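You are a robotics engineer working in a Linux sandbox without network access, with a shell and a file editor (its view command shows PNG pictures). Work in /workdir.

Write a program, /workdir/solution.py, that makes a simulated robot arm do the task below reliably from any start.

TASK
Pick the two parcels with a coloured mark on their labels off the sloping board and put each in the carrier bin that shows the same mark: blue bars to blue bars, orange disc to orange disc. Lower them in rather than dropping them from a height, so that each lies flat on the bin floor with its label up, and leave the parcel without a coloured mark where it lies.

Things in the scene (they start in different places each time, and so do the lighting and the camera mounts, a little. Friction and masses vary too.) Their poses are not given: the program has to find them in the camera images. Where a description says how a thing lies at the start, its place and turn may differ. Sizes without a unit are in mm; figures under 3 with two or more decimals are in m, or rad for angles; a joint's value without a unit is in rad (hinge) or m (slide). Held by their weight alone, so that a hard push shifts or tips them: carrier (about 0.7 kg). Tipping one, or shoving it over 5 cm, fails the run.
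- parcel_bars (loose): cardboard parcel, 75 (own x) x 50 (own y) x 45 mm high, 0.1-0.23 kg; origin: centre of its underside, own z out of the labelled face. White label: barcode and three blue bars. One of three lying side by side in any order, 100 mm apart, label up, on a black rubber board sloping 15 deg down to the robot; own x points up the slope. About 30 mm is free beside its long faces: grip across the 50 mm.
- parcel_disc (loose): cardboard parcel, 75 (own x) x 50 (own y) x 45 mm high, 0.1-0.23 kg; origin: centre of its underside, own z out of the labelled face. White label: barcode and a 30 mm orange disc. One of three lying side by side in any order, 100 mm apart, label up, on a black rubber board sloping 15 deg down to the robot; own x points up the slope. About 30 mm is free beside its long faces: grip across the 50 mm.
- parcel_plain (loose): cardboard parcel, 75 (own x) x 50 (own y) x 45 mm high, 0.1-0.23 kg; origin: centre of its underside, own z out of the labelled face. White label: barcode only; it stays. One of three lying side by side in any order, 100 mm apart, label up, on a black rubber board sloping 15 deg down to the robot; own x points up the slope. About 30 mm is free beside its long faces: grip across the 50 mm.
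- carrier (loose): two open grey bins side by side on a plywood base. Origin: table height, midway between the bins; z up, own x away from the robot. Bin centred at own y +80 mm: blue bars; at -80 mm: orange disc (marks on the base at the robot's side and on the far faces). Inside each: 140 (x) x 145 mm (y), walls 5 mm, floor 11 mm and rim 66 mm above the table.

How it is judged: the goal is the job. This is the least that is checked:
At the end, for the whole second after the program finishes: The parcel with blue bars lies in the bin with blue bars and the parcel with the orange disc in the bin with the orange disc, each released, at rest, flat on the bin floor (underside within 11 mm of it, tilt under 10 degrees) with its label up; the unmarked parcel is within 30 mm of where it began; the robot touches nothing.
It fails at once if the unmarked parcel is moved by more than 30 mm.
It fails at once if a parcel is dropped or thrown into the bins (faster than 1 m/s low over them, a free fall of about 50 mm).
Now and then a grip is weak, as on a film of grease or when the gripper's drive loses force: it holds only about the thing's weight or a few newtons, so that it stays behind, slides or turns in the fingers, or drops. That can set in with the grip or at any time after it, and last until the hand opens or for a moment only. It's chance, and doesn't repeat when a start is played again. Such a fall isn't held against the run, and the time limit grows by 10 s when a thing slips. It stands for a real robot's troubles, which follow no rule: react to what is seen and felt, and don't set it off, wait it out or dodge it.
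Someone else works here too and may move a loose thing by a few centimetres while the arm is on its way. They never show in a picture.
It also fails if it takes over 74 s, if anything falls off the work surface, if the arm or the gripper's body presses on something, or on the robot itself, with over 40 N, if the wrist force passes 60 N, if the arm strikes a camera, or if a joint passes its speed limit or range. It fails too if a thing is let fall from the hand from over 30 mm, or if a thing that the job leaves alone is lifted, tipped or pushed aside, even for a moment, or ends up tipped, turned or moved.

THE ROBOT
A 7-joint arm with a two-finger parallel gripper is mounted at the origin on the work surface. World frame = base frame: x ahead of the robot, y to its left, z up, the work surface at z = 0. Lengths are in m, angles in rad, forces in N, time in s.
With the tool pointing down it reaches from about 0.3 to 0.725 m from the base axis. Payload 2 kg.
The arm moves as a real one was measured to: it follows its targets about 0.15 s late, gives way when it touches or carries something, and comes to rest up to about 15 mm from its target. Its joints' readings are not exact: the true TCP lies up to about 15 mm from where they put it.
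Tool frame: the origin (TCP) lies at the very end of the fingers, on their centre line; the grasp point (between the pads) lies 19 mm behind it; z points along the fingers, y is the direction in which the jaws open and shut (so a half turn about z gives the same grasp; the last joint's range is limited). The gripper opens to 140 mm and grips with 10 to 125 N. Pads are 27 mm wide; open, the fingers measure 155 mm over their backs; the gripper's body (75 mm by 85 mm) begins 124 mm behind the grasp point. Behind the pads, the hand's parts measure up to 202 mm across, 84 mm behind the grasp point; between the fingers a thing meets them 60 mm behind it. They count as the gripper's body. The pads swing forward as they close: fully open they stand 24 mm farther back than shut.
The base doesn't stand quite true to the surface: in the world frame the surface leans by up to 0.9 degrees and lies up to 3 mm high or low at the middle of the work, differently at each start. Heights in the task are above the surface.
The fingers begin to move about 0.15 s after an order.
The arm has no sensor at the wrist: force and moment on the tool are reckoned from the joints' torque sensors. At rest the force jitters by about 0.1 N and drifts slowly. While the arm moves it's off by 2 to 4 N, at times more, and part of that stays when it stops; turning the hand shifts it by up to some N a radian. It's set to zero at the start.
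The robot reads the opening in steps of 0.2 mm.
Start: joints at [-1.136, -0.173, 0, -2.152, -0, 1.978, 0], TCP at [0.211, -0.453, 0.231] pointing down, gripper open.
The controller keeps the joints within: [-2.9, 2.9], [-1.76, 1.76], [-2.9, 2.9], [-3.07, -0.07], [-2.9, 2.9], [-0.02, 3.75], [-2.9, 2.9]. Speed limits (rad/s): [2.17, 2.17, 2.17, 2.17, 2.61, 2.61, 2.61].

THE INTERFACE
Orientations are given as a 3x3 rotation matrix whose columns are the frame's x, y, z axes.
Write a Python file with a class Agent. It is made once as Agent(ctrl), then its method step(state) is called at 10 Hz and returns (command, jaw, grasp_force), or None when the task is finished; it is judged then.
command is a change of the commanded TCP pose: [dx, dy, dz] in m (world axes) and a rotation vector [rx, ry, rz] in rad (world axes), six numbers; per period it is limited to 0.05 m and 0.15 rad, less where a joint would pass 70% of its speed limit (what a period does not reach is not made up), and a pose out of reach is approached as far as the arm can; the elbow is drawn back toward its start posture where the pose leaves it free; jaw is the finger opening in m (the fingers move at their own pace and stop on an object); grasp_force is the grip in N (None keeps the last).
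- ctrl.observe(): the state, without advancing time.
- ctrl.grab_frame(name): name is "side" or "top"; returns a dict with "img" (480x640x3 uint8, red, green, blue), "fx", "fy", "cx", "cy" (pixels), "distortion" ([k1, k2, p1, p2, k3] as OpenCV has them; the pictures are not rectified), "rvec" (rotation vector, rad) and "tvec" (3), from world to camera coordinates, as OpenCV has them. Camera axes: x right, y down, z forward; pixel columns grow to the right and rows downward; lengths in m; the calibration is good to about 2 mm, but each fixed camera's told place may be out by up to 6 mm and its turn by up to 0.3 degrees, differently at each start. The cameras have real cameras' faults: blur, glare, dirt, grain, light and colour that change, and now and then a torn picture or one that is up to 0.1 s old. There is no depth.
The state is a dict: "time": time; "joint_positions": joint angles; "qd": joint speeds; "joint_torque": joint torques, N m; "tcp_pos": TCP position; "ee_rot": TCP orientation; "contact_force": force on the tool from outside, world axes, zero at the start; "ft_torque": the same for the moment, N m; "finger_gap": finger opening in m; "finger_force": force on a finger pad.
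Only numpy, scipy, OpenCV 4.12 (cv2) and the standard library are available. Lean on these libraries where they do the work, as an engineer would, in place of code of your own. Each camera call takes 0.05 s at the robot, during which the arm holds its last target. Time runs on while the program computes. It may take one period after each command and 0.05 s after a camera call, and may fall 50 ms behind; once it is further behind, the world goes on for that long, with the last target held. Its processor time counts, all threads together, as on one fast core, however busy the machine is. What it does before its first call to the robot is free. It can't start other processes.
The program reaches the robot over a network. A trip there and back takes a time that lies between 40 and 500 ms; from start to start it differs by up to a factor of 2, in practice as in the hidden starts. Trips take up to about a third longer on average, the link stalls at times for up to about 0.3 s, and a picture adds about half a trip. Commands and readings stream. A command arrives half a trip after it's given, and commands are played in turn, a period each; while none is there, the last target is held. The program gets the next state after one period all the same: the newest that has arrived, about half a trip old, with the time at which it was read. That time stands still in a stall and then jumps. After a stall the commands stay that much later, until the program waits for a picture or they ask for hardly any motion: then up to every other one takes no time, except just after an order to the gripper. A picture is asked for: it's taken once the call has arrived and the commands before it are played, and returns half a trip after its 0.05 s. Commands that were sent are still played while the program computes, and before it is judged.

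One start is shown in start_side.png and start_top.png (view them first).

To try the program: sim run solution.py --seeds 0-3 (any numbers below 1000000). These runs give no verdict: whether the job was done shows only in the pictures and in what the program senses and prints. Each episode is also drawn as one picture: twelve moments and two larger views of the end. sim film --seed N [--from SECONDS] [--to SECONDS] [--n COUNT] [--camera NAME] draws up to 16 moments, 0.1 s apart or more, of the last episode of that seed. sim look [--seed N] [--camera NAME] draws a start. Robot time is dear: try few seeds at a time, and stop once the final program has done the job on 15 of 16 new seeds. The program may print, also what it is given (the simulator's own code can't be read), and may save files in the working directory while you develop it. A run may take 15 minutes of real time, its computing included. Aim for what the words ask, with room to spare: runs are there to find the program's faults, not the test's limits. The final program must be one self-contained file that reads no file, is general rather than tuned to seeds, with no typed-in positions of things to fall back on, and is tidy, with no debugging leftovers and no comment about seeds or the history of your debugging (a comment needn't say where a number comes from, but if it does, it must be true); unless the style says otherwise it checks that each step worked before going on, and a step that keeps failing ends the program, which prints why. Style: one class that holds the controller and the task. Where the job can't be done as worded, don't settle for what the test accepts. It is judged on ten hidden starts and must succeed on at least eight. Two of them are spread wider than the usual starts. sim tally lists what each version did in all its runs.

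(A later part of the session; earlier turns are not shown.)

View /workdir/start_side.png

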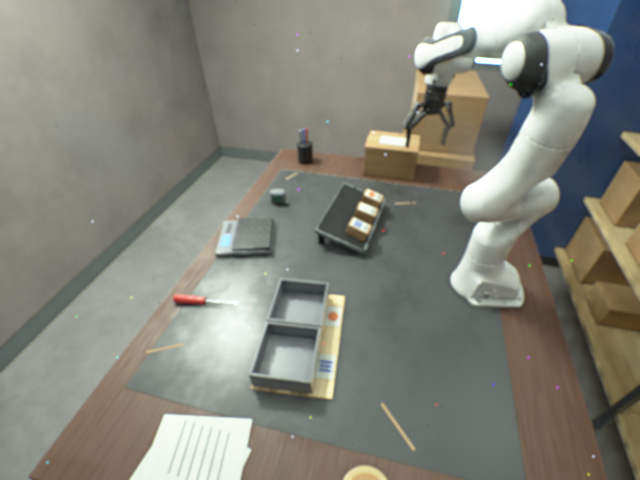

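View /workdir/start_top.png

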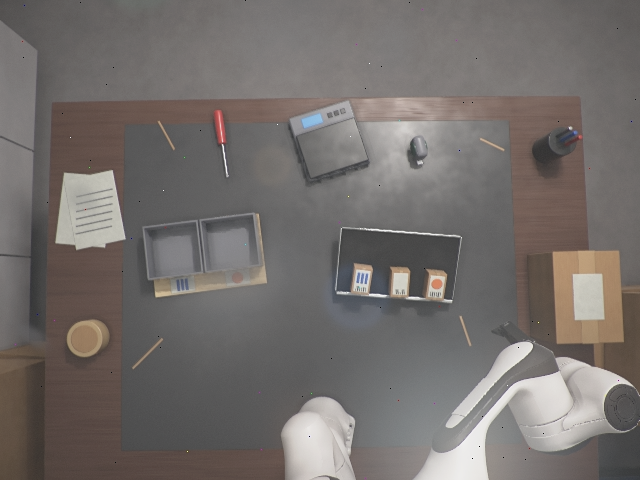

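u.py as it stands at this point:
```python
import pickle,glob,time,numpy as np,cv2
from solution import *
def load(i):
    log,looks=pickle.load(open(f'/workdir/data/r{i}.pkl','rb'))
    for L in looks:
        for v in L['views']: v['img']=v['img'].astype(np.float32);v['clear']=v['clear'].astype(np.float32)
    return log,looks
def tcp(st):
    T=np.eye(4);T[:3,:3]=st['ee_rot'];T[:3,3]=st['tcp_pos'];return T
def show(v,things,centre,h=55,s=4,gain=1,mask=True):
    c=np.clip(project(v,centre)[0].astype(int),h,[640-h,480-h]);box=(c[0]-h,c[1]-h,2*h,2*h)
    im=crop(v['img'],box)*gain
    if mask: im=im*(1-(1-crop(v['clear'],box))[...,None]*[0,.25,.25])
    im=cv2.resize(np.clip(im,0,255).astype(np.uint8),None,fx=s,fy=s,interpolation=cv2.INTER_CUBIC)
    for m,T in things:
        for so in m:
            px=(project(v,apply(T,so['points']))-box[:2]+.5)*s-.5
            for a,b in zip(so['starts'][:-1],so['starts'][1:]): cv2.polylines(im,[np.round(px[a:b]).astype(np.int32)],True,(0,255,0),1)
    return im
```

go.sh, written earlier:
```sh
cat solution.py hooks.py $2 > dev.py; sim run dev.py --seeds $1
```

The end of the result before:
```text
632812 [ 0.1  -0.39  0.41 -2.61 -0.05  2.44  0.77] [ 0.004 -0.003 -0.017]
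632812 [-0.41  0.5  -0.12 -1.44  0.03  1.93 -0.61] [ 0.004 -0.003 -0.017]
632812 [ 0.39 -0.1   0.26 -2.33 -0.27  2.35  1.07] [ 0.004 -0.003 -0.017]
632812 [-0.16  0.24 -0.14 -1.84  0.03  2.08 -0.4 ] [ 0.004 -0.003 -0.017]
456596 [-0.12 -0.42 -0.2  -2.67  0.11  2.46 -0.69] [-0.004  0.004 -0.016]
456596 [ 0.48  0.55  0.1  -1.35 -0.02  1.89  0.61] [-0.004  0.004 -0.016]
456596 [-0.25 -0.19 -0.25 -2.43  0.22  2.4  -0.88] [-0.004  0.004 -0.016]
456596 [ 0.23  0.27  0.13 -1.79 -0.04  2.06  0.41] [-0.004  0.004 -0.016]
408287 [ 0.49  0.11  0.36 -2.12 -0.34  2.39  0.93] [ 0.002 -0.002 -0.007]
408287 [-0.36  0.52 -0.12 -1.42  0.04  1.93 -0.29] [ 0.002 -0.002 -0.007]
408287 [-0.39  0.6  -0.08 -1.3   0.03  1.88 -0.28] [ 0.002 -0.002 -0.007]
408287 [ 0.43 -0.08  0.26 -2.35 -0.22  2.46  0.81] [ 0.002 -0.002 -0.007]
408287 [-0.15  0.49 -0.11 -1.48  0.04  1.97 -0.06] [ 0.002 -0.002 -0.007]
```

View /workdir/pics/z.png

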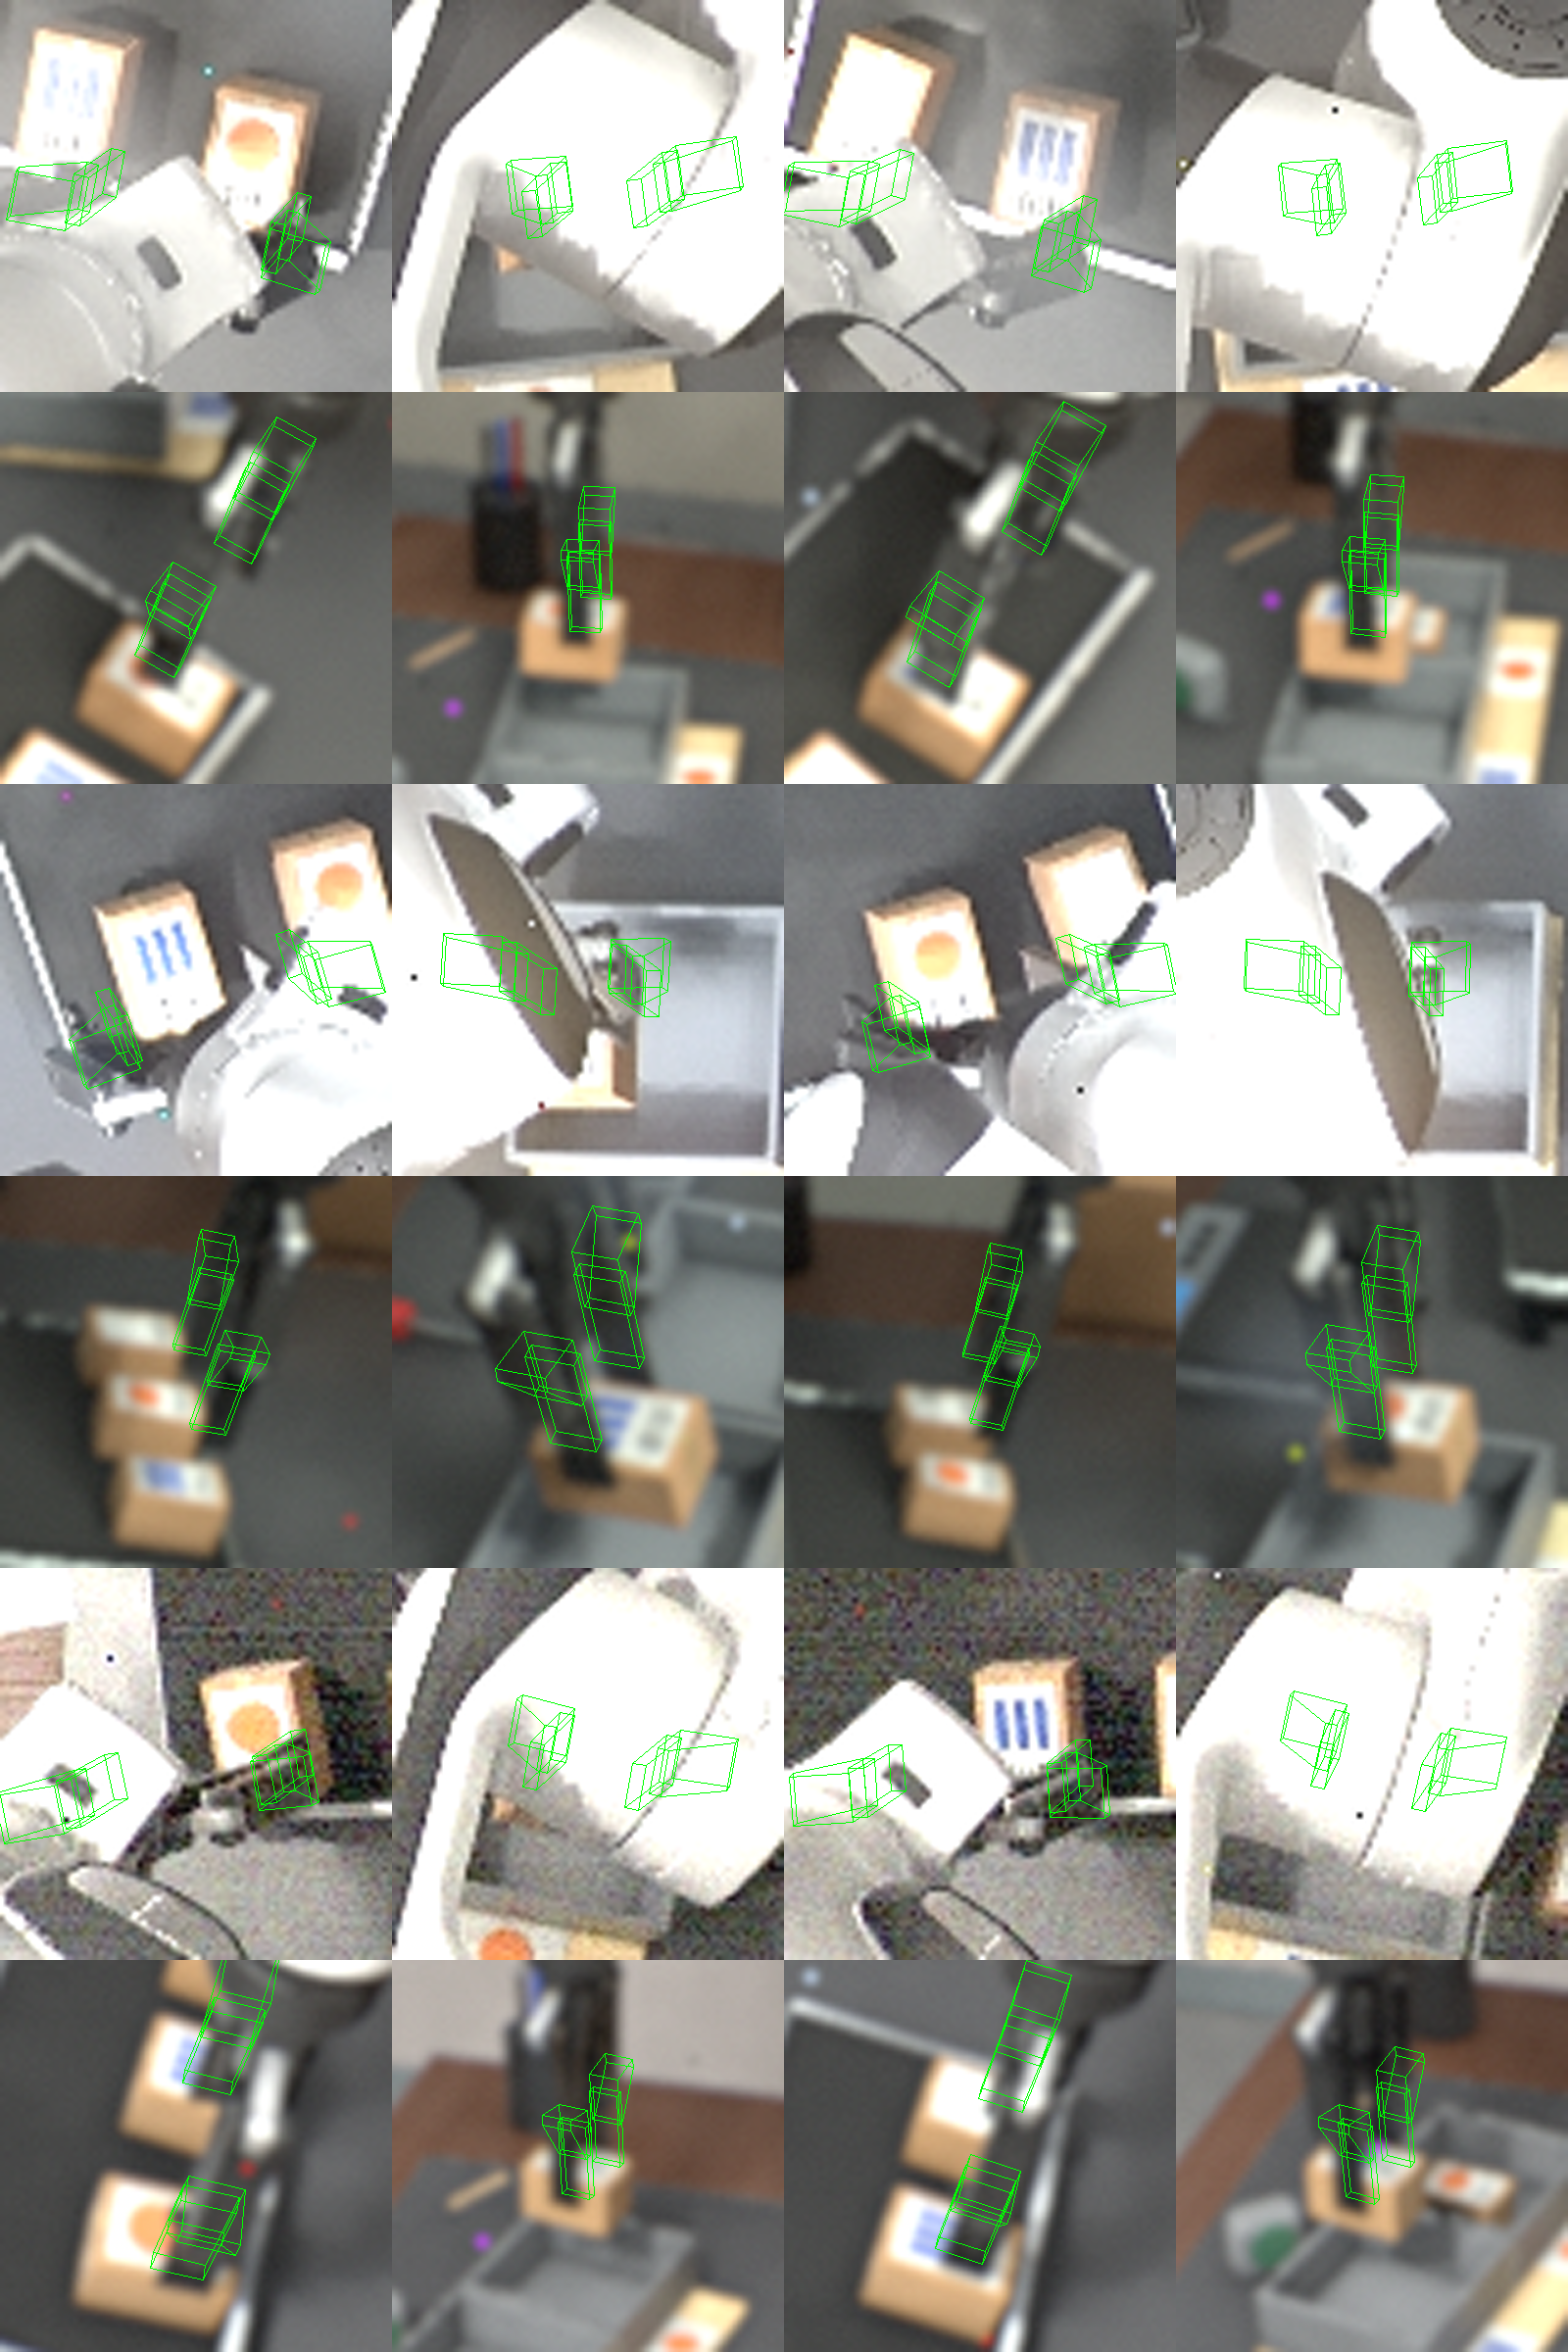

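```bash
cd /workdir; cat > x1.py <<'E'
_B=Agent
class Agent(_B):
    def run(s):
        s.aim=s.tool();s.survey()
        kind=sorted(BIN_Y,key=lambda k:-distance(s.parcels[k],s.parcels['plain']))[0]
        G,op,w=s.plan_grasp(kind);H=G@pose((0,0,-HOVER))
        s.jaw=0.0
        yield from s.move(H);yield from s.settle();yield from s.wait_until(s.is_still,1)
        s.look(frames=2,mask_fingers=False)
        yield from s.open(.14);yield from s.hold(.1)
        s.look(frames=2,mask_fingers=False)
        s.jaw=.092;yield from s.hold(.6)
        s.track_parcel(s.look(),kind);P=s.parcels[kind]
        yield from s.advance(G[:3,2],HOVER-.008,.06)
        yield from s.close(w);T=s.tool()
        yield from s.open(.07);yield from s.move(G@pose((0,0,-.14)),.2);yield from s.hold(.4)
        s.track_parcel(s.look(),kind)
        print('TRUTH',kind,'lateral',round(1e3*(s.parcels[kind]-T)[:3,3]@T[:3,1],1),'axis',T[:3,1].round(3))
        s._looks[1]['truth']=((s.parcels[kind]-T)[:3,3]@T[:3,1],T[:3,1])
E
bash go.sh 0-5 x1.py | grep -v drawn
```

```text
seed 0: ran (17.58 s, 0.7 s of it while the program computed)
  peaks (forces smoothed over 0.04 s; joint_speed as a share of its limit): {'wrist_N': 11.04, 'joint_speed': 0.27}
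  printed:
    id 625166
     13.2 s:  disc 0.73/2 | advance False z 63 err [-1.  1.  1.] jaw 92
    TRUTH disc lateral -4.5 axis [-0.239 -0.971  0.019]
seed 1: ran (15.53 s, 0.72 s of it while the program computed)
  peaks (forces smoothed over 0.04 s; joint_speed as a share of its limit): {'wrist_N': 9.71, 'joint_speed': 0.32}
  printed:
    id 972258
     11.1 s:  bars 0.83/1 | advance False z 66 err [-2. -0. -2.] jaw 92
    TRUTH bars lateral -17.6 axis [ 0.292 -0.956  0.014]
seed 2: ran (17.77 s, 0.82 s of it while the program computed)
  peaks (forces smoothed over 0.04 s; joint_speed as a share of its limit): {'wrist_N': 7.9, 'joint_speed': 0.25}
  printed:
    id 803995
     13.6 s:  disc 0.94/0 | advance False z 65 err [-2. -1. -2.] jaw 92
    TRUTH disc lateral -1.9 axis [ 0.13  -0.991  0.009]
seed 3: ran (14.5 s, 1.5 s of it while the program computed)
  peaks (forces smoothed over 0.04 s; joint_speed as a share of its limit): {'wrist_N': 8.96, 'joint_speed': 0.38}
  printed:
    id 697419
     10.2 s:  disc 0.96/0 | advance False z 65 err [-2. -0. -1.] jaw 92
    TRUTH disc lateral -4.8 axis [ 0.09  -0.996 -0.007]
seed 4: ran (16.57 s, 0.59 s of it while the program computed)
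  peaks (forces smoothed over 0.04 s; joint_speed as a share of its limit): {'wrist_N': 11.58, 'joint_speed': 0.29}
  printed:
    id 107692
     12.3 s:  disc 0.88/3 | advance False z 64 err [-1.  1.  1.] jaw 92
    TRUTH disc lateral -4.7 axis [ 0.224 -0.974  0.026]
seed 5: ran (13.64 s, 0.82 s of it while the program computed)
  peaks (forces smoothed over 0.04 s; joint_speed as a share of its limit): {'wrist_N': 8.34, 'joint_speed': 0.44}
  printed:
    id 093835
      9.3 s:  bars 0.87/1 | advance False z 66 err [-1. -0. -2.] jaw 92
    TRUTH bars lateral -13.2 axis [ 0.137 -0.991  0.   ]
6 run
```

```bash
cd /workdir; cat > t8.py <<'E'
from u import *
import sys
rows=[]
for i in sys.argv[1:]:
    log,looks=load(i);L=looks[2];V=L['views']
    for v,e in zip(V,looks[1]['views']): v['backdrop']=e['img']
    T=tcp(L['state']);F=finger_model(L['state']['finger_gap'])
    print(i,L['state']['joint_positions'].round(2),(1e3*(T-tcp(looks[1]['state']))[:3,3]).round(1))
    r=[]
    for v in V:
        c=apply(T,[0,0,-.08])
        r+=[show(v,[(F[:4],T)],c,h=60,gain=1.2),show(dict(v,img=128+2*(v['img']-v['backdrop'])),[],c,h=60,mask=False)]
    rows.append(np.hstack(r))
cv2.imwrite('pics/z.png',np.vstack(rows[:3])[...,::-1]);cv2.imwrite('pics/z2.png',np.vstack(rows[3:])[...,::-1])
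E
python3 t8.py 625166 972258 803995 697419 107692 093835
```

View /workdir/pics/z.png

View /workdir/pics/z2.png

```text
625166 [ 0.24 -0.33  0.25 -2.62 -0.17  2.48  0.86] [0.5 0.2 0. ]
972258 [-0.33 -0.4   0.02 -2.7   0.27  2.49 -0.83] [-0.2 -0.3  0. ]
803995 [ 0.73  0.11  0.11 -2.13 -0.3   2.41  0.91] [ 0.1  0.1 -0.2]
697419 [-0.67 -0.01  0.08 -2.28  0.27  2.45 -0.87] [0. 0. 0.]
107692 [ 0.23 -0.29  0.18 -2.62 -0.04  2.58  0.21] [ 0.1 -0.1  0. ]
093835 [-0.83  0.14  0.12 -2.09  0.27  2.37 -1.04] [ 0.1 -0.  -0.2]
```

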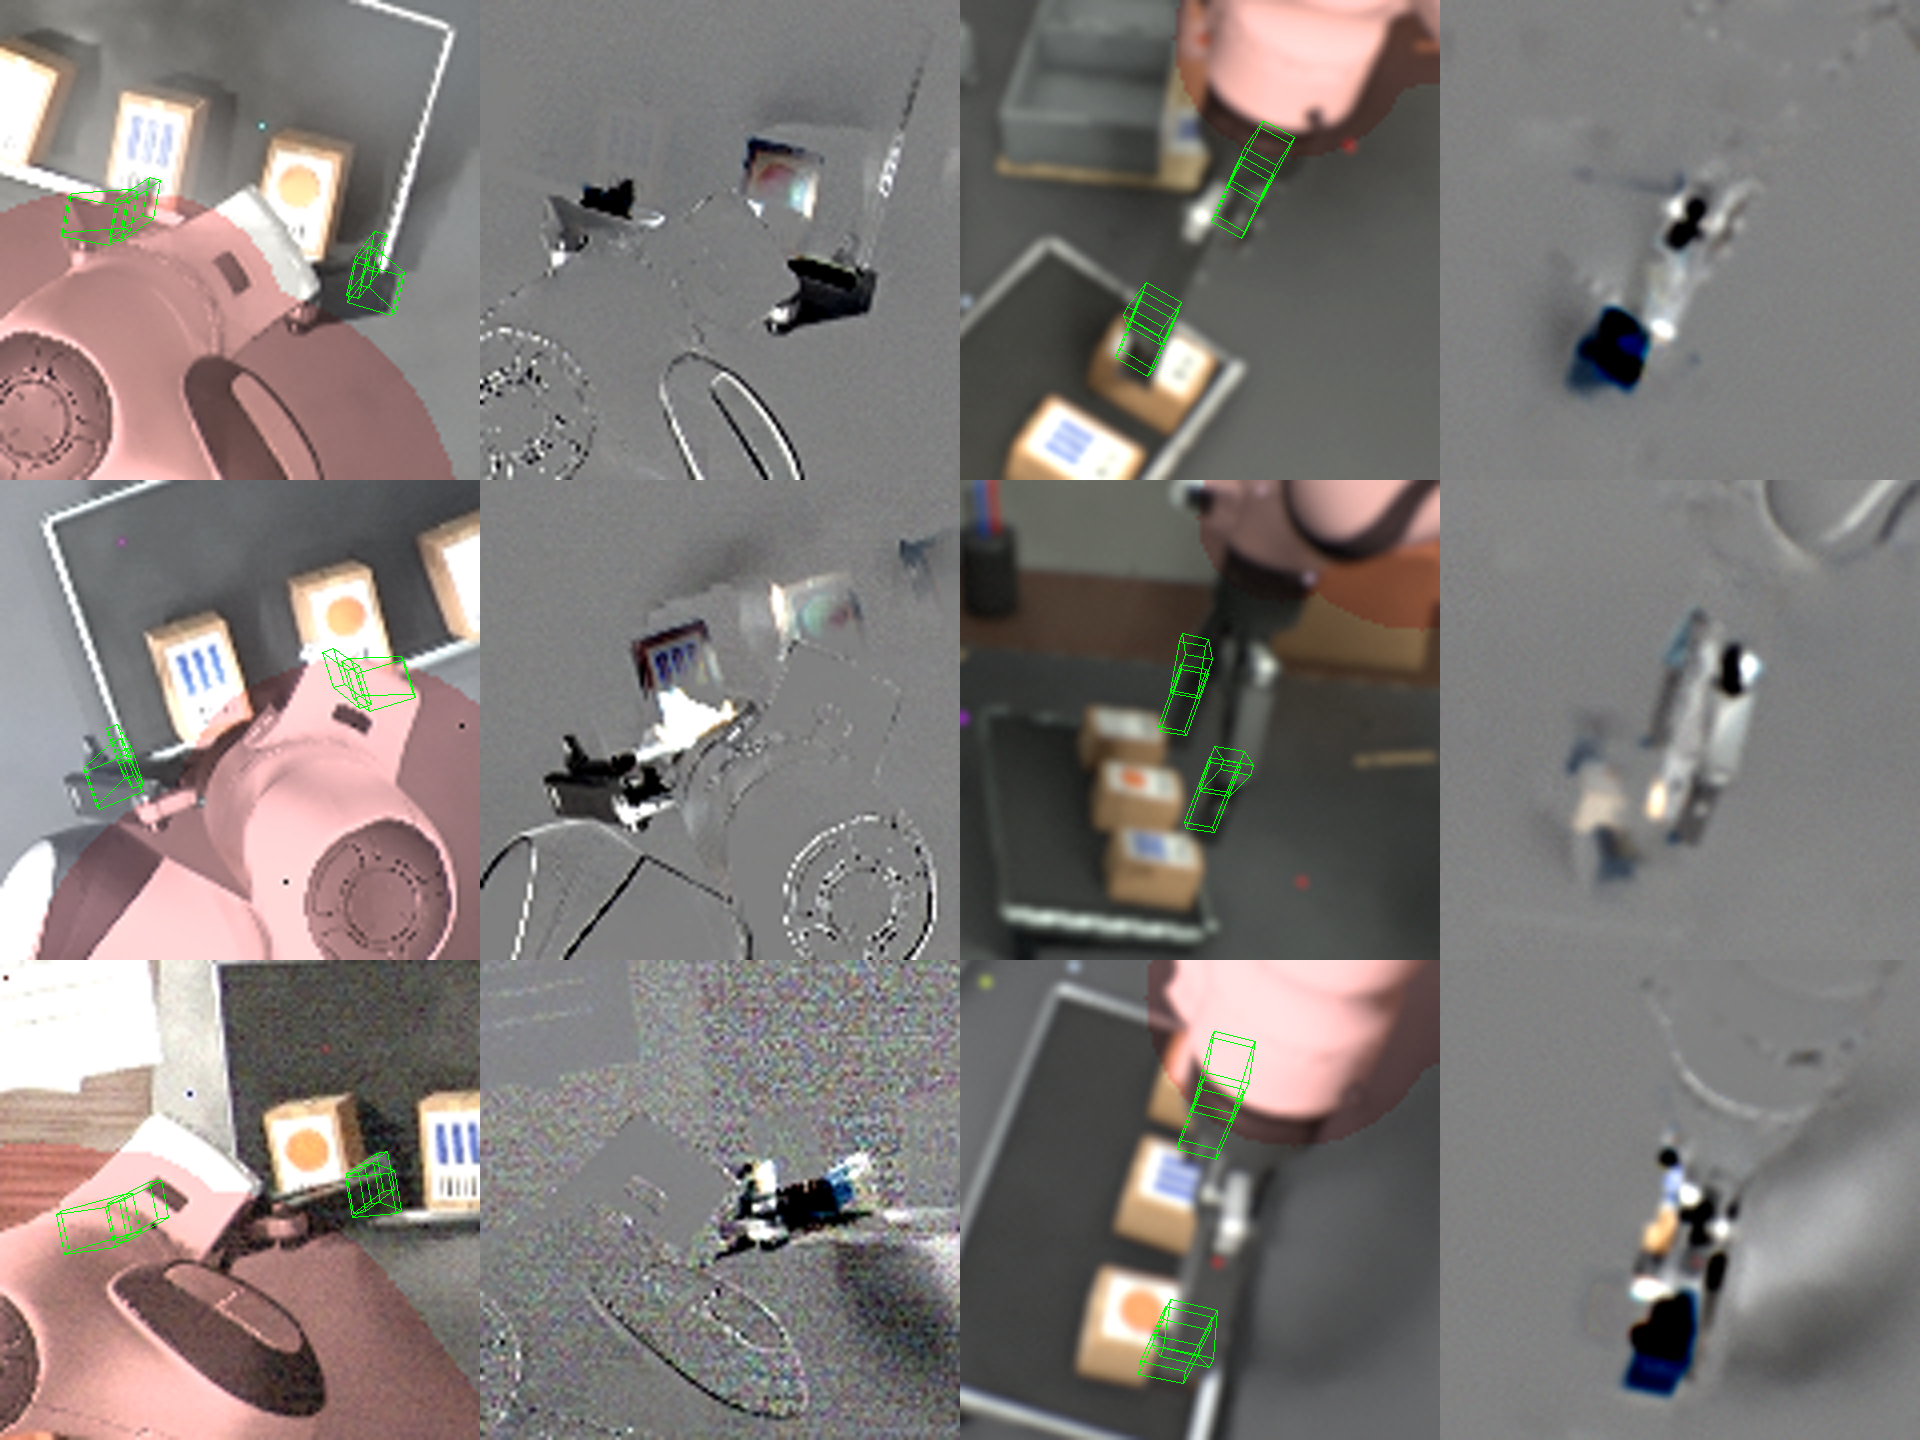

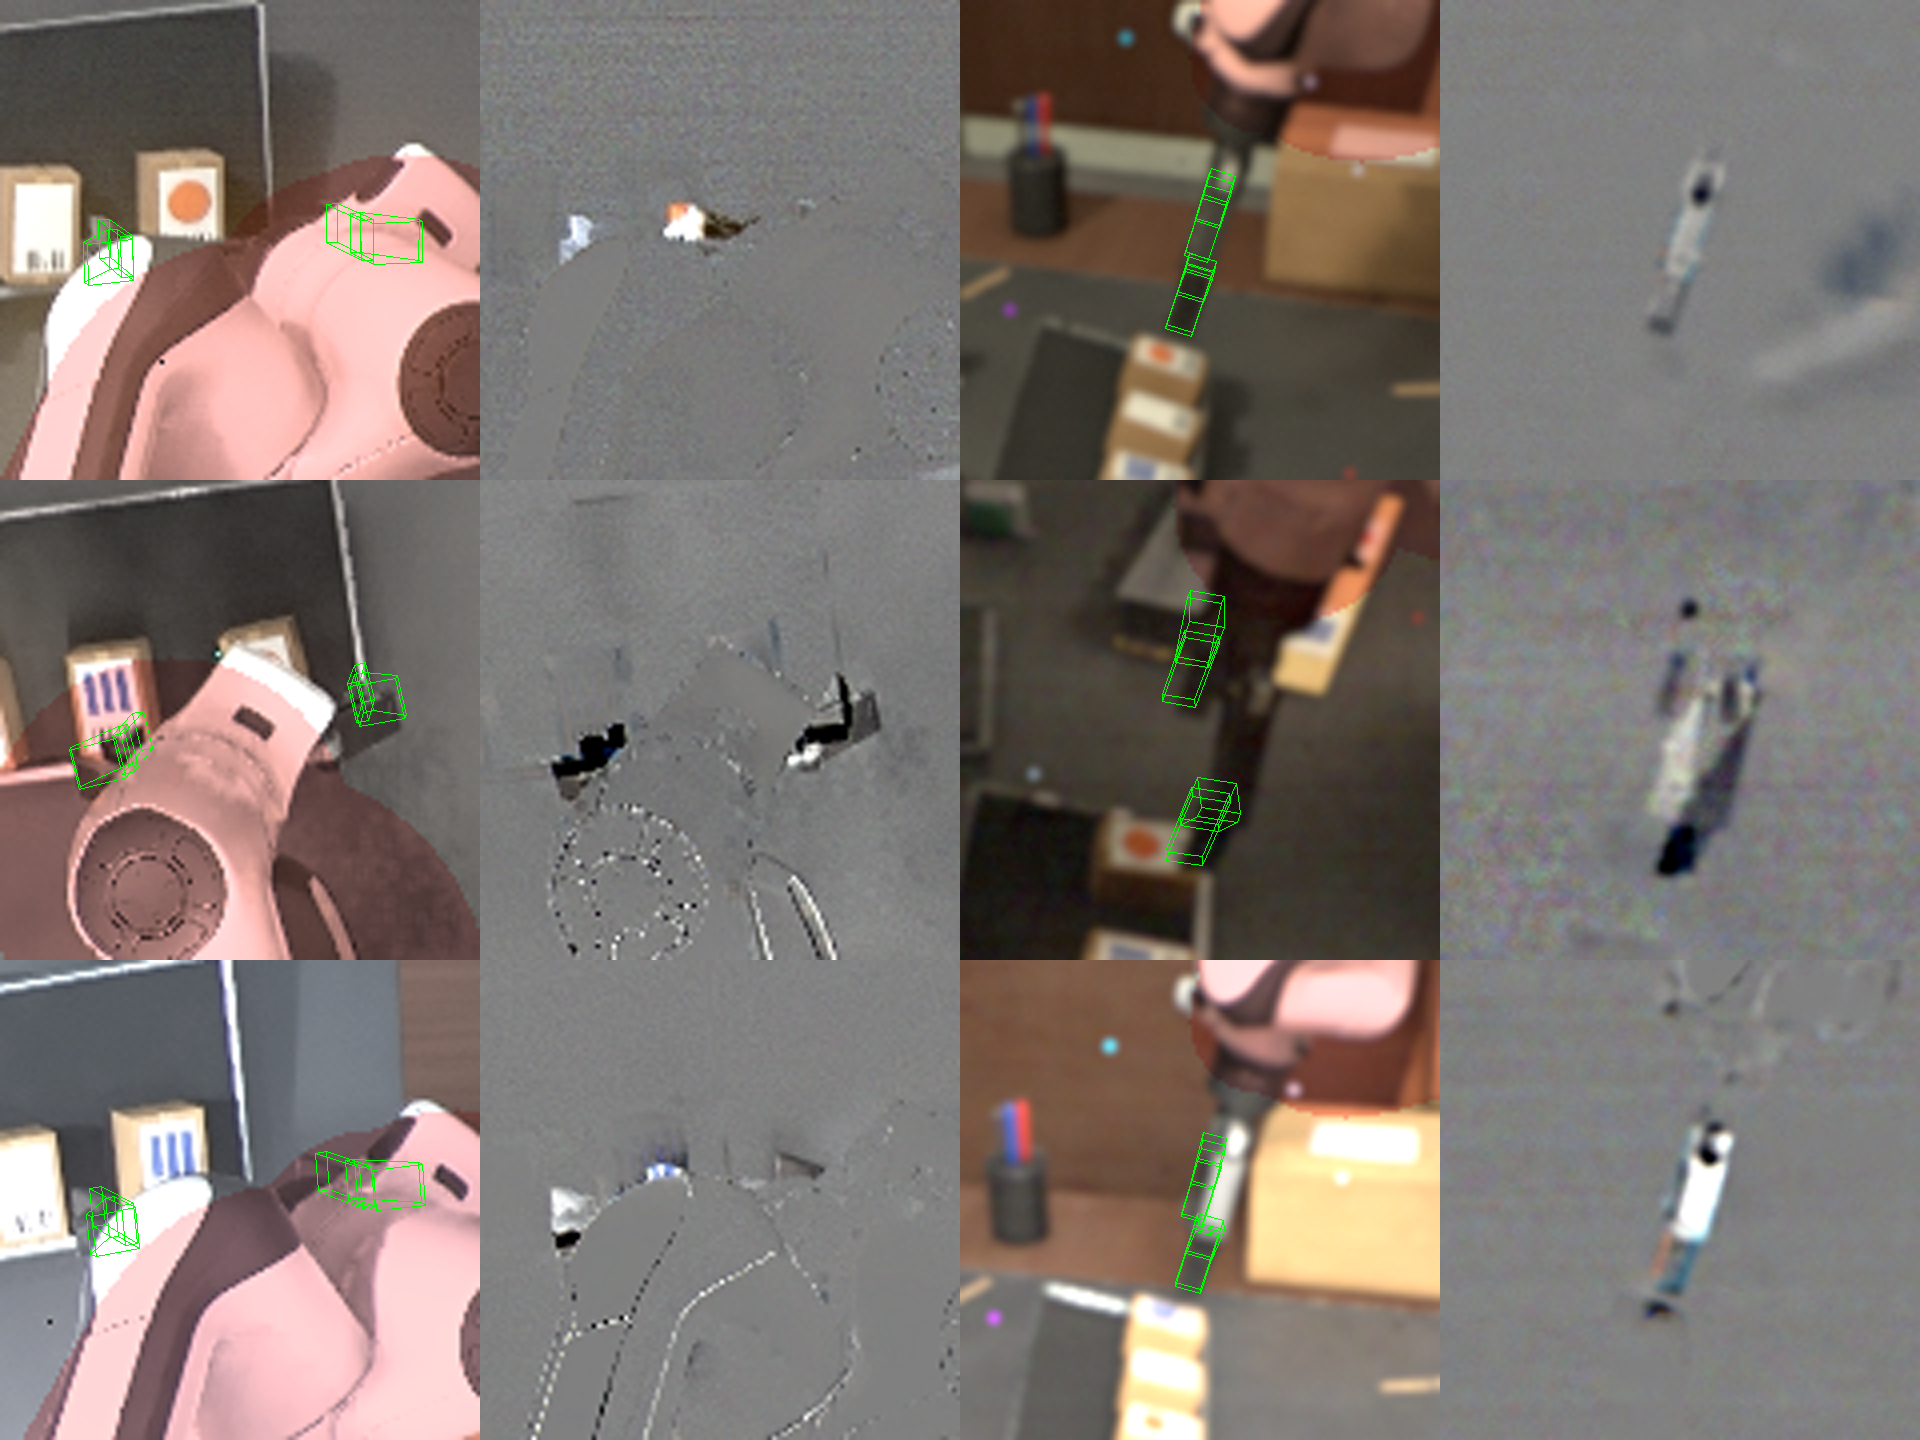

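```bash
cd /workdir; cat > t9.py <<'E'
from u import *
for i,t in(('408287',19.4),('579788',21.1)):
    log,looks=load(i)
    st=min(log,key=lambda e:abs(e[0]['time']-t))[0]
    print(st['tcp_pos'],looks[2]['carrier'][:3,3],st['tcp_pos']-looks[2]['carrier'][:3,3])
    lim=np.array([2.17]*4+[2.61]*3)
    print([(round(e[0]['time'],1),int(np.argmax(abs(e[0]['qd'])/lim))+1) for e in log if (abs(e[0]['qd'])/lim).max()>.55])
E
python3 t9.py
cat > x1.py <<'E'
_B=Agent
class Agent(_B):
    def run(s):
        s.aim=s.tool();V=s.survey()
        kind=sorted(BIN_Y,key=lambda k:-distance(s.parcels[k],s.parcels['plain']))[0]
        G,op,w=s.plan_grasp(kind);H=G@pose((0,0,-HOVER))
        spot=apply(s.parcels[kind],(.012,0,HALF[2]));ray=eye(V[0])-spot;ray/=np.linalg.norm(ray)
        C=G.copy();C[:3,3]=spot+.05*ray
        lean=.45-np.arcsin(ray@G[:3,0])
        while overreach(C@pose(rotvec=(0,lean,0)))>.01 and lean>0: lean-=.02
        print('lean',lean,.45-np.arcsin(ray@G[:3,0]))
        C=C@pose(rotvec=(0,lean,0))
        yield from s.move(C);yield from s.settle();yield from s.wait_until(s.is_still,1)
        s.look(frames=2,mask_fingers=False)
        s.jaw=0.;yield from s.wait_until(lambda:s.state['finger_gap']<.003,2)
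        s.look(frames=2,mask_fingers=False)
        s.jaw=.092;yield from s.move(H);yield from s.settle()
        s.track_parcel(s.look(),kind);P=s.parcels[kind]
        yield from s.advance(G[:3,2],HOVER-.008,.06)
        yield from s.close(w);T=s.tool()
        yield from s.open(.07);yield from s.move(G@pose((0,0,-.14)),.2);yield from s.hold(.4)
        s.track_parcel(s.look(),kind)
        print('TRUTH',kind,'lateral',round(1e3*(s.parcels[kind]-T)[:3,3]@T[:3,1],1),'axis',T[:3,1].round(3))
        s._looks[1]['truth']=((s.parcels[kind]-T)[:3,3]@T[:3,1],T[:3,1])
E
sed -i 's/lean=.45-np.arcsin(ray@G\[:3,0\])/lean=.45+np.arcsin(-ray@G[:3,0])/' x1.py
bash go.sh 0-1 x1.py | grep -v drawn
```

```text
[ 0.67440296 -0.1372606   0.15012667] [ 0.6446631  -0.23579211  0.        ] [0.02973986 0.09853151 0.15012667]
[(3.8, 1), (3.9, 1), (4.0, 1), (4.1, 1), (6.4, 3), (6.5, 3), (6.6, 3), (6.7, 3), (6.8, 3), (6.9, 3), (7.0, 3), (9.3, 3)]
[0.61449442 0.04565779 0.13926579] [0.58180965 0.32205642 0.        ] [ 0.03268477 -0.27639863  0.13926579]
[(3.8, 1), (3.9, 1), (4.0, 1), (4.1, 1), (10.7, 3), (10.8, 3), (10.9, 3), (11.0, 3), (11.1, 3), (13.5, 7)]
seed 0: ran (19.42 s, 0.9 s of it while the program computed)
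  peaks (forces smoothed over 0.04 s; joint_speed as a share of its limit): {'wrist_N': 11.17, 'joint_speed': 0.27}
  printed:
    id 900173
    lean 0.2091549093297395 0.2091549093297395
     14.9 s:  disc 0.74/2 | advance False z 66 err [-1.  1. -2.] jaw 92
    TRUTH disc lateral -4.7 axis [-0.222 -0.974  0.044]
seed 1: ran (15.49 s, 0.97 s of it while the program computed)
  peaks (forces smoothed over 0.04 s; joint_speed as a share of its limit): {'wrist_N': 10.47, 'joint_speed': 0.4}
  printed:
    id 073135
    lean 0.2222713726498463 0.2222713726498463
     11.1 s:  bars 0.82/1 | advance False z 66 err [-2.  0. -2.] jaw 92
    TRUTH bars lateral -18.2 axis [ 0.288 -0.957 -0.016]
2 run
```

```bash
cd /workdir; bash go.sh 3-8 x1.py | grep -E "id |TRUTH|lean|seed .: |Trace|Error" | tee o.txt; cat > t8.py <<'E'
from u import *
import sys
rows=[]
for i in sys.argv[1:]:
    log,looks=load(i);L=looks[2];V=L['views']
    for v,e in zip(V,looks[1]['views']): v['backdrop']=e['img']
    T=tcp(L['state']);F=finger_model(L['state']['finger_gap'])
    print(i,L['state']['joint_positions'].round(2),(1e3*(T-tcp(looks[1]['state']))[:3,3]).round(1))
    r=[]
    for v in V:
        c=apply(T,[0,0,-.03])
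        r+=[show(v,[(F[:2],T)],c,h=30,gain=1.),show(dict(v,img=128+1*(v['img']-v['backdrop'])),[],c,h=30,mask=False)]
    rows.append(np.hstack(r))
cv2.imwrite('pics/z.png',np.vstack([np.hstack(rows[k:k+2]) for k in range(0,len(rows),2)])[...,::-1])
E
python3 t8.py 900173 073135 $(grep "id " o.txt | awk '{print $2}')
```

View /workdir/pics/z.png

```text
seed 3: ran (14.17 s, 1.12 s of it while the program computed)
    id 719423
    lean 0.29238946349770667 0.29238946349770667
    TRUTH disc lateral -5.1 axis [ 0.099 -0.995 -0.02 ]
seed 4: ran (16.66 s, 0.82 s of it while the program computed)
    id 735829
    lean 0.3008484893094897 0.3008484893094897
    TRUTH disc lateral -6.1 axis [ 0.223 -0.974  0.027]
seed 5: ran (14.86 s, 0.89 s of it while the program computed)
    id 870200
    lean 0.2713943745150892 0.2713943745150892
    TRUTH bars lateral -13.2 axis [ 0.145 -0.989 -0.021]
seed 6: ran (18.23 s, 0.75 s of it while the program computed)
    id 969577
    lean 0.09716469953691642 0.09716469953691642
    TRUTH disc lateral 7.5 axis [-0.539 -0.843  0.008]
seed 7: ran (14.06 s, 0.61 s of it while the program computed)
    id 948011
    lean 0.23100140090699173 0.23100140090699173
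    TRUTH disc lateral -6.5 axis [ 0.103 -0.995  0.014]
seed 8: ran (18.38 s, 0.68 s of it while the program computed)
    id 700652
    lean 0.289907324005823 0.289907324005823
    TRUTH disc lateral 0.3 axis [ 0.33  -0.944 -0.   ]
900173 [ 0.05 -0.41  0.45 -2.76 -0.36  2.71  1.04] [0.4 0.7 0. ]
073135 [-0.21 -0.45 -0.08 -2.83  0.61  2.72 -1.1 ] [0.9 0.8 0.3]
719423 [-0.57 -0.09 -0.   -2.47  0.87  2.68 -1.39] [0.1 0.1 0.1]
735829 [-0.01 -0.39  0.5  -2.87  0.2   3.07  0.08] [0.1 0.1 0.3]
870200 [-0.81  0.07  0.07 -2.26  0.77  2.54 -1.47] [0.4 0.2 0.1]
969577 [ 0.32 -0.23  0.32 -2.52 -0.39  2.41  1.5 ] [ 0.7  1.  -0.2]
948011 [-0.42 -0.39 -0.17 -2.78  0.6   2.72 -1.22] [0.5 0.2 0.1]
700652 [ 0.12 -0.29  0.6  -2.73 -0.37  2.99  0.78] [-0.2 -0.1  0. ]
```

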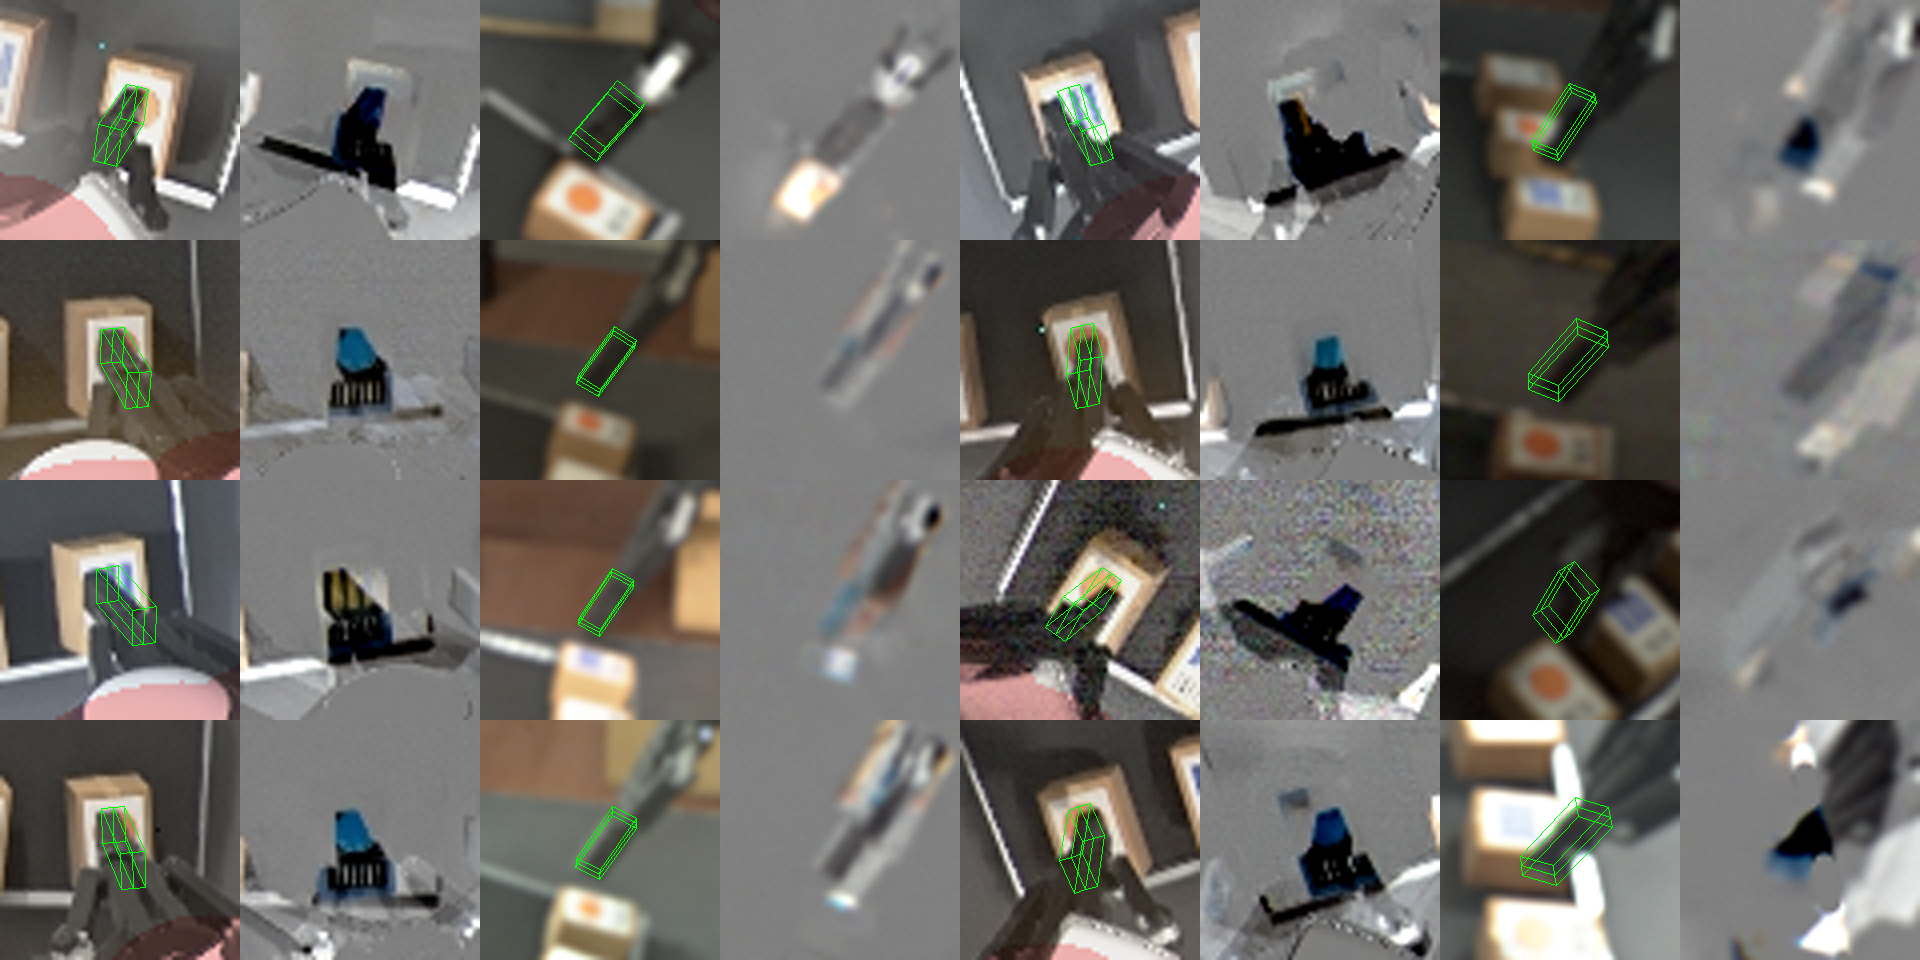

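```bash
cd /workdir; cat > t10.py <<'E'
from u import *
import sys
for i in sys.argv[1:]:
    log,looks=load(i);L=looks[2];V=L['views'];tr,ax=looks[1]['truth']
    V[0]['backdrop']=looks[1]['views'][0]['img'];V[1]['backdrop']=looks[0]['views'][1]['img']
    T=tcp(L['state']);F=finger_model(L['state']['finger_gap'])
    V[0]['clear'][silhouette(V[0],[(finger_model(.14),T)],2)]=0
    at=lambda p:[(F[:4],pose(np.r_[p,0,0][:3])@T),(F[4:]+PALM,pose(np.r_[p,0,0][:3])@T)]
    print(i,'truth %.1f'%(tr*1e3))
    for p0 in([0,0],[0,.012],[0,-.012],[.012,0],[-.012,0]):
        p,s=fit(V[:1],at,p0,np.full(2,.002),(3,3,2.5,2,2,1.4,1))
        print('   top',(p*1e3).round(1),'%.2f'%s,'lat %.1f'%(1e3*p@ax[:2]),end='')
        q,s=fit(V,at,np.r_[p,-.005],np.full(3,.002),(3,2.5,2,2,1.4,1))
        print('   both',(q*1e3).round(1),[round(compare(v,at,q)[0],2) for v in V],'lat %.1f'%(1e3*q@ax))
E
python3 t10.py 900173 073135 $(grep "id " o.txt | awk '{print $2}')
```

```text
900173 truth -4.7
   top [-4.2  3.5] 0.80 lat -2.4   both [-1.2  4.5 -6.1] [0.77, 0.56] lat -4.4
   top [-4.2  3.5] 0.80 lat -2.5   both [-1.2  4.4 -6.2] [0.78, 0.56] lat -4.3
   top [-3.5  2.9] 0.76 lat -2.0   both [-1.2  4.5 -6. ] [0.77, 0.57] lat -4.4
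   top [-3.2  3.5] 0.78 lat -2.7   both [-1.4  4.4 -6.1] [0.78, 0.56] lat -4.3
   top [-4.5  3.5] 0.80 lat -2.4   both [-1.2  4.4 -6.1] [0.78, 0.57] lat -4.3
073135 truth -18.2
   top [-4.8 10.6] 0.38 lat -11.6   both [-10.7  12.7  -1.7] [0.75, 0.94] lat -15.2
   top [-10.8  12.7] 0.75 lat -15.2   both [-10.9  12.5  -2.1] [0.76, 0.94] lat -15.0
   top [ 3.3 -5.7] -0.03 lat 6.4   both [ -7.4   0.2 -10.3] [0.17, 0.93] lat -2.1
   top [20.6  4.6] -0.14 lat 1.5   both [ 21.4   4.8 -27.9] [0.01, -0.01] lat 2.0
   top [-14.3  11.1] 0.73 lat -14.8   both [-11.   12.6  -1.6] [0.76, 0.94] lat -15.2
719423 truth -5.1
   top [-3.6  1.3] 0.88 lat -1.7   both [-4.8  2.3  4.9] [0.89, 0.65] lat -2.9
   top [-2.9  1.9] 0.84 lat -2.2   both [-4.8  2.3  4.5] [0.89, 0.64] lat -2.9
   top [-3.5  0.2] 0.86 lat -0.5   both [-4.7  2.2  4.4] [0.89, 0.64] lat -2.7
   top [-2.1  1.3] 0.85 lat -1.5   both [-4.5  2.2  4.2] [0.89, 0.62] lat -2.7
   top [-4.7  0.9] 0.88 lat -1.4   both [-5.2  2.3  4.8] [0.89, 0.65] lat -2.9
735829 truth -6.1
   top [-10.3  -2.6] 0.93 lat 0.2   both [-11.6  -2.6  -1.1] [0.95, 0.65] lat -0.1
   top [-7.4  4.1] 0.67 lat -5.6   both [-11.6  -2.5  -1.2] [0.95, 0.64] lat -0.1
   top [-10.3  -2.9] 0.92 lat 0.5   both [-11.6  -2.6  -1.4] [0.95, 0.65] lat -0.1
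   top [-0.1 -1.1] 0.44 lat 1.1   both [-10.7  -2.6  -1. ] [0.95, 0.64] lat 0.1
   top [-11.3  -2.7] 0.95 lat 0.1   both [-11.7  -2.5  -1.4] [0.95, 0.65] lat -0.2
870200 truth -13.2
   top [-5.4  6.8] 0.84 lat -7.5   both [-4.9  4.1 -9. ] [0.84, 0.37] lat -4.6
   top [-5.5  7. ] 0.84 lat -7.7   both [-4.9  3.8 -9.9] [0.83, 0.35] lat -4.3
   top [-6.6  2.8] 0.46 lat -3.7   both [-5.4  4.4 -8.1] [0.83, 0.37] lat -5.0
   top [-3.7  6. ] 0.66 lat -6.5   both [-4.9  4.4 -8.4] [0.84, 0.37] lat -4.9
   top [-6.7  6.7] 0.82 lat -7.6   both [-5.3  4.3 -8.8] [0.83, 0.37] lat -4.8
969577 truth 7.5
   top [-13.4   1.4] 0.85 lat 6.0   both [-13.1   1.    2.8] [0.85, 0.61] lat 6.3
   top [-13.2   1.8] 0.84 lat 5.6   both [-13.1   1.    2.8] [0.85, 0.61] lat 6.3
   top [-13.5   1.3] 0.84 lat 6.2   both [-13.1   0.9   2.9] [0.84, 0.6] lat 6.4
   top [15.7  2.5] -0.02 lat -10.6   both [16.6  2.   1.1] [-0.04, 0.07] lat -10.6
   top [-13.6   1.5] 0.85 lat 6.1   both [-13.1   1.    3. ] [0.85, 0.6] lat 6.3
948011 truth -6.5
   top [-8.7  1.9] 0.83 lat -2.7   both [-9.5  2.2  4.6] [0.83, 0.54] lat -3.1
   top [-7.5  2.3] 0.82 lat -3.1   both [-9.2  2.7  6.4] [0.83, 0.63] lat -3.5
   top [-7.8  1.5] 0.75 lat -2.3   both [-9.7  2.4  5.7] [0.83, 0.59] lat -3.3
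   top [-4.4  2.5] 0.57 lat -2.9   both [-8.9  3.4  7.8] [0.83, 0.64] lat -4.1
   top [-9.6  1.4] 0.83 lat -2.3   both [-9.5  2.1  4.4] [0.83, 0.55] lat -3.0
700652 truth 0.3
   top [-6.1 -5.7] 0.91 lat 3.4   both [-6.3 -4.8 -3.5] [0.92, 0.34] lat 2.4
   top [-4.5 -3.1] 0.49 lat 1.4   both [-6.4 -4.8 -3.3] [0.92, 0.35] lat 2.4
   top [-5.9 -5.8] 0.91 lat 3.5   both [-6.3 -4.8 -3.5] [0.92, 0.34] lat 2.4
   top [-5.5 -5.5] 0.91 lat 3.4   both [-6.3 -4.7 -3.7] [0.92, 0.34] lat 2.3
   top [-6.4 -5.7] 0.92 lat 3.2   both [-6.6 -5.  -2.9] [0.91, 0.35] lat 2.5
```

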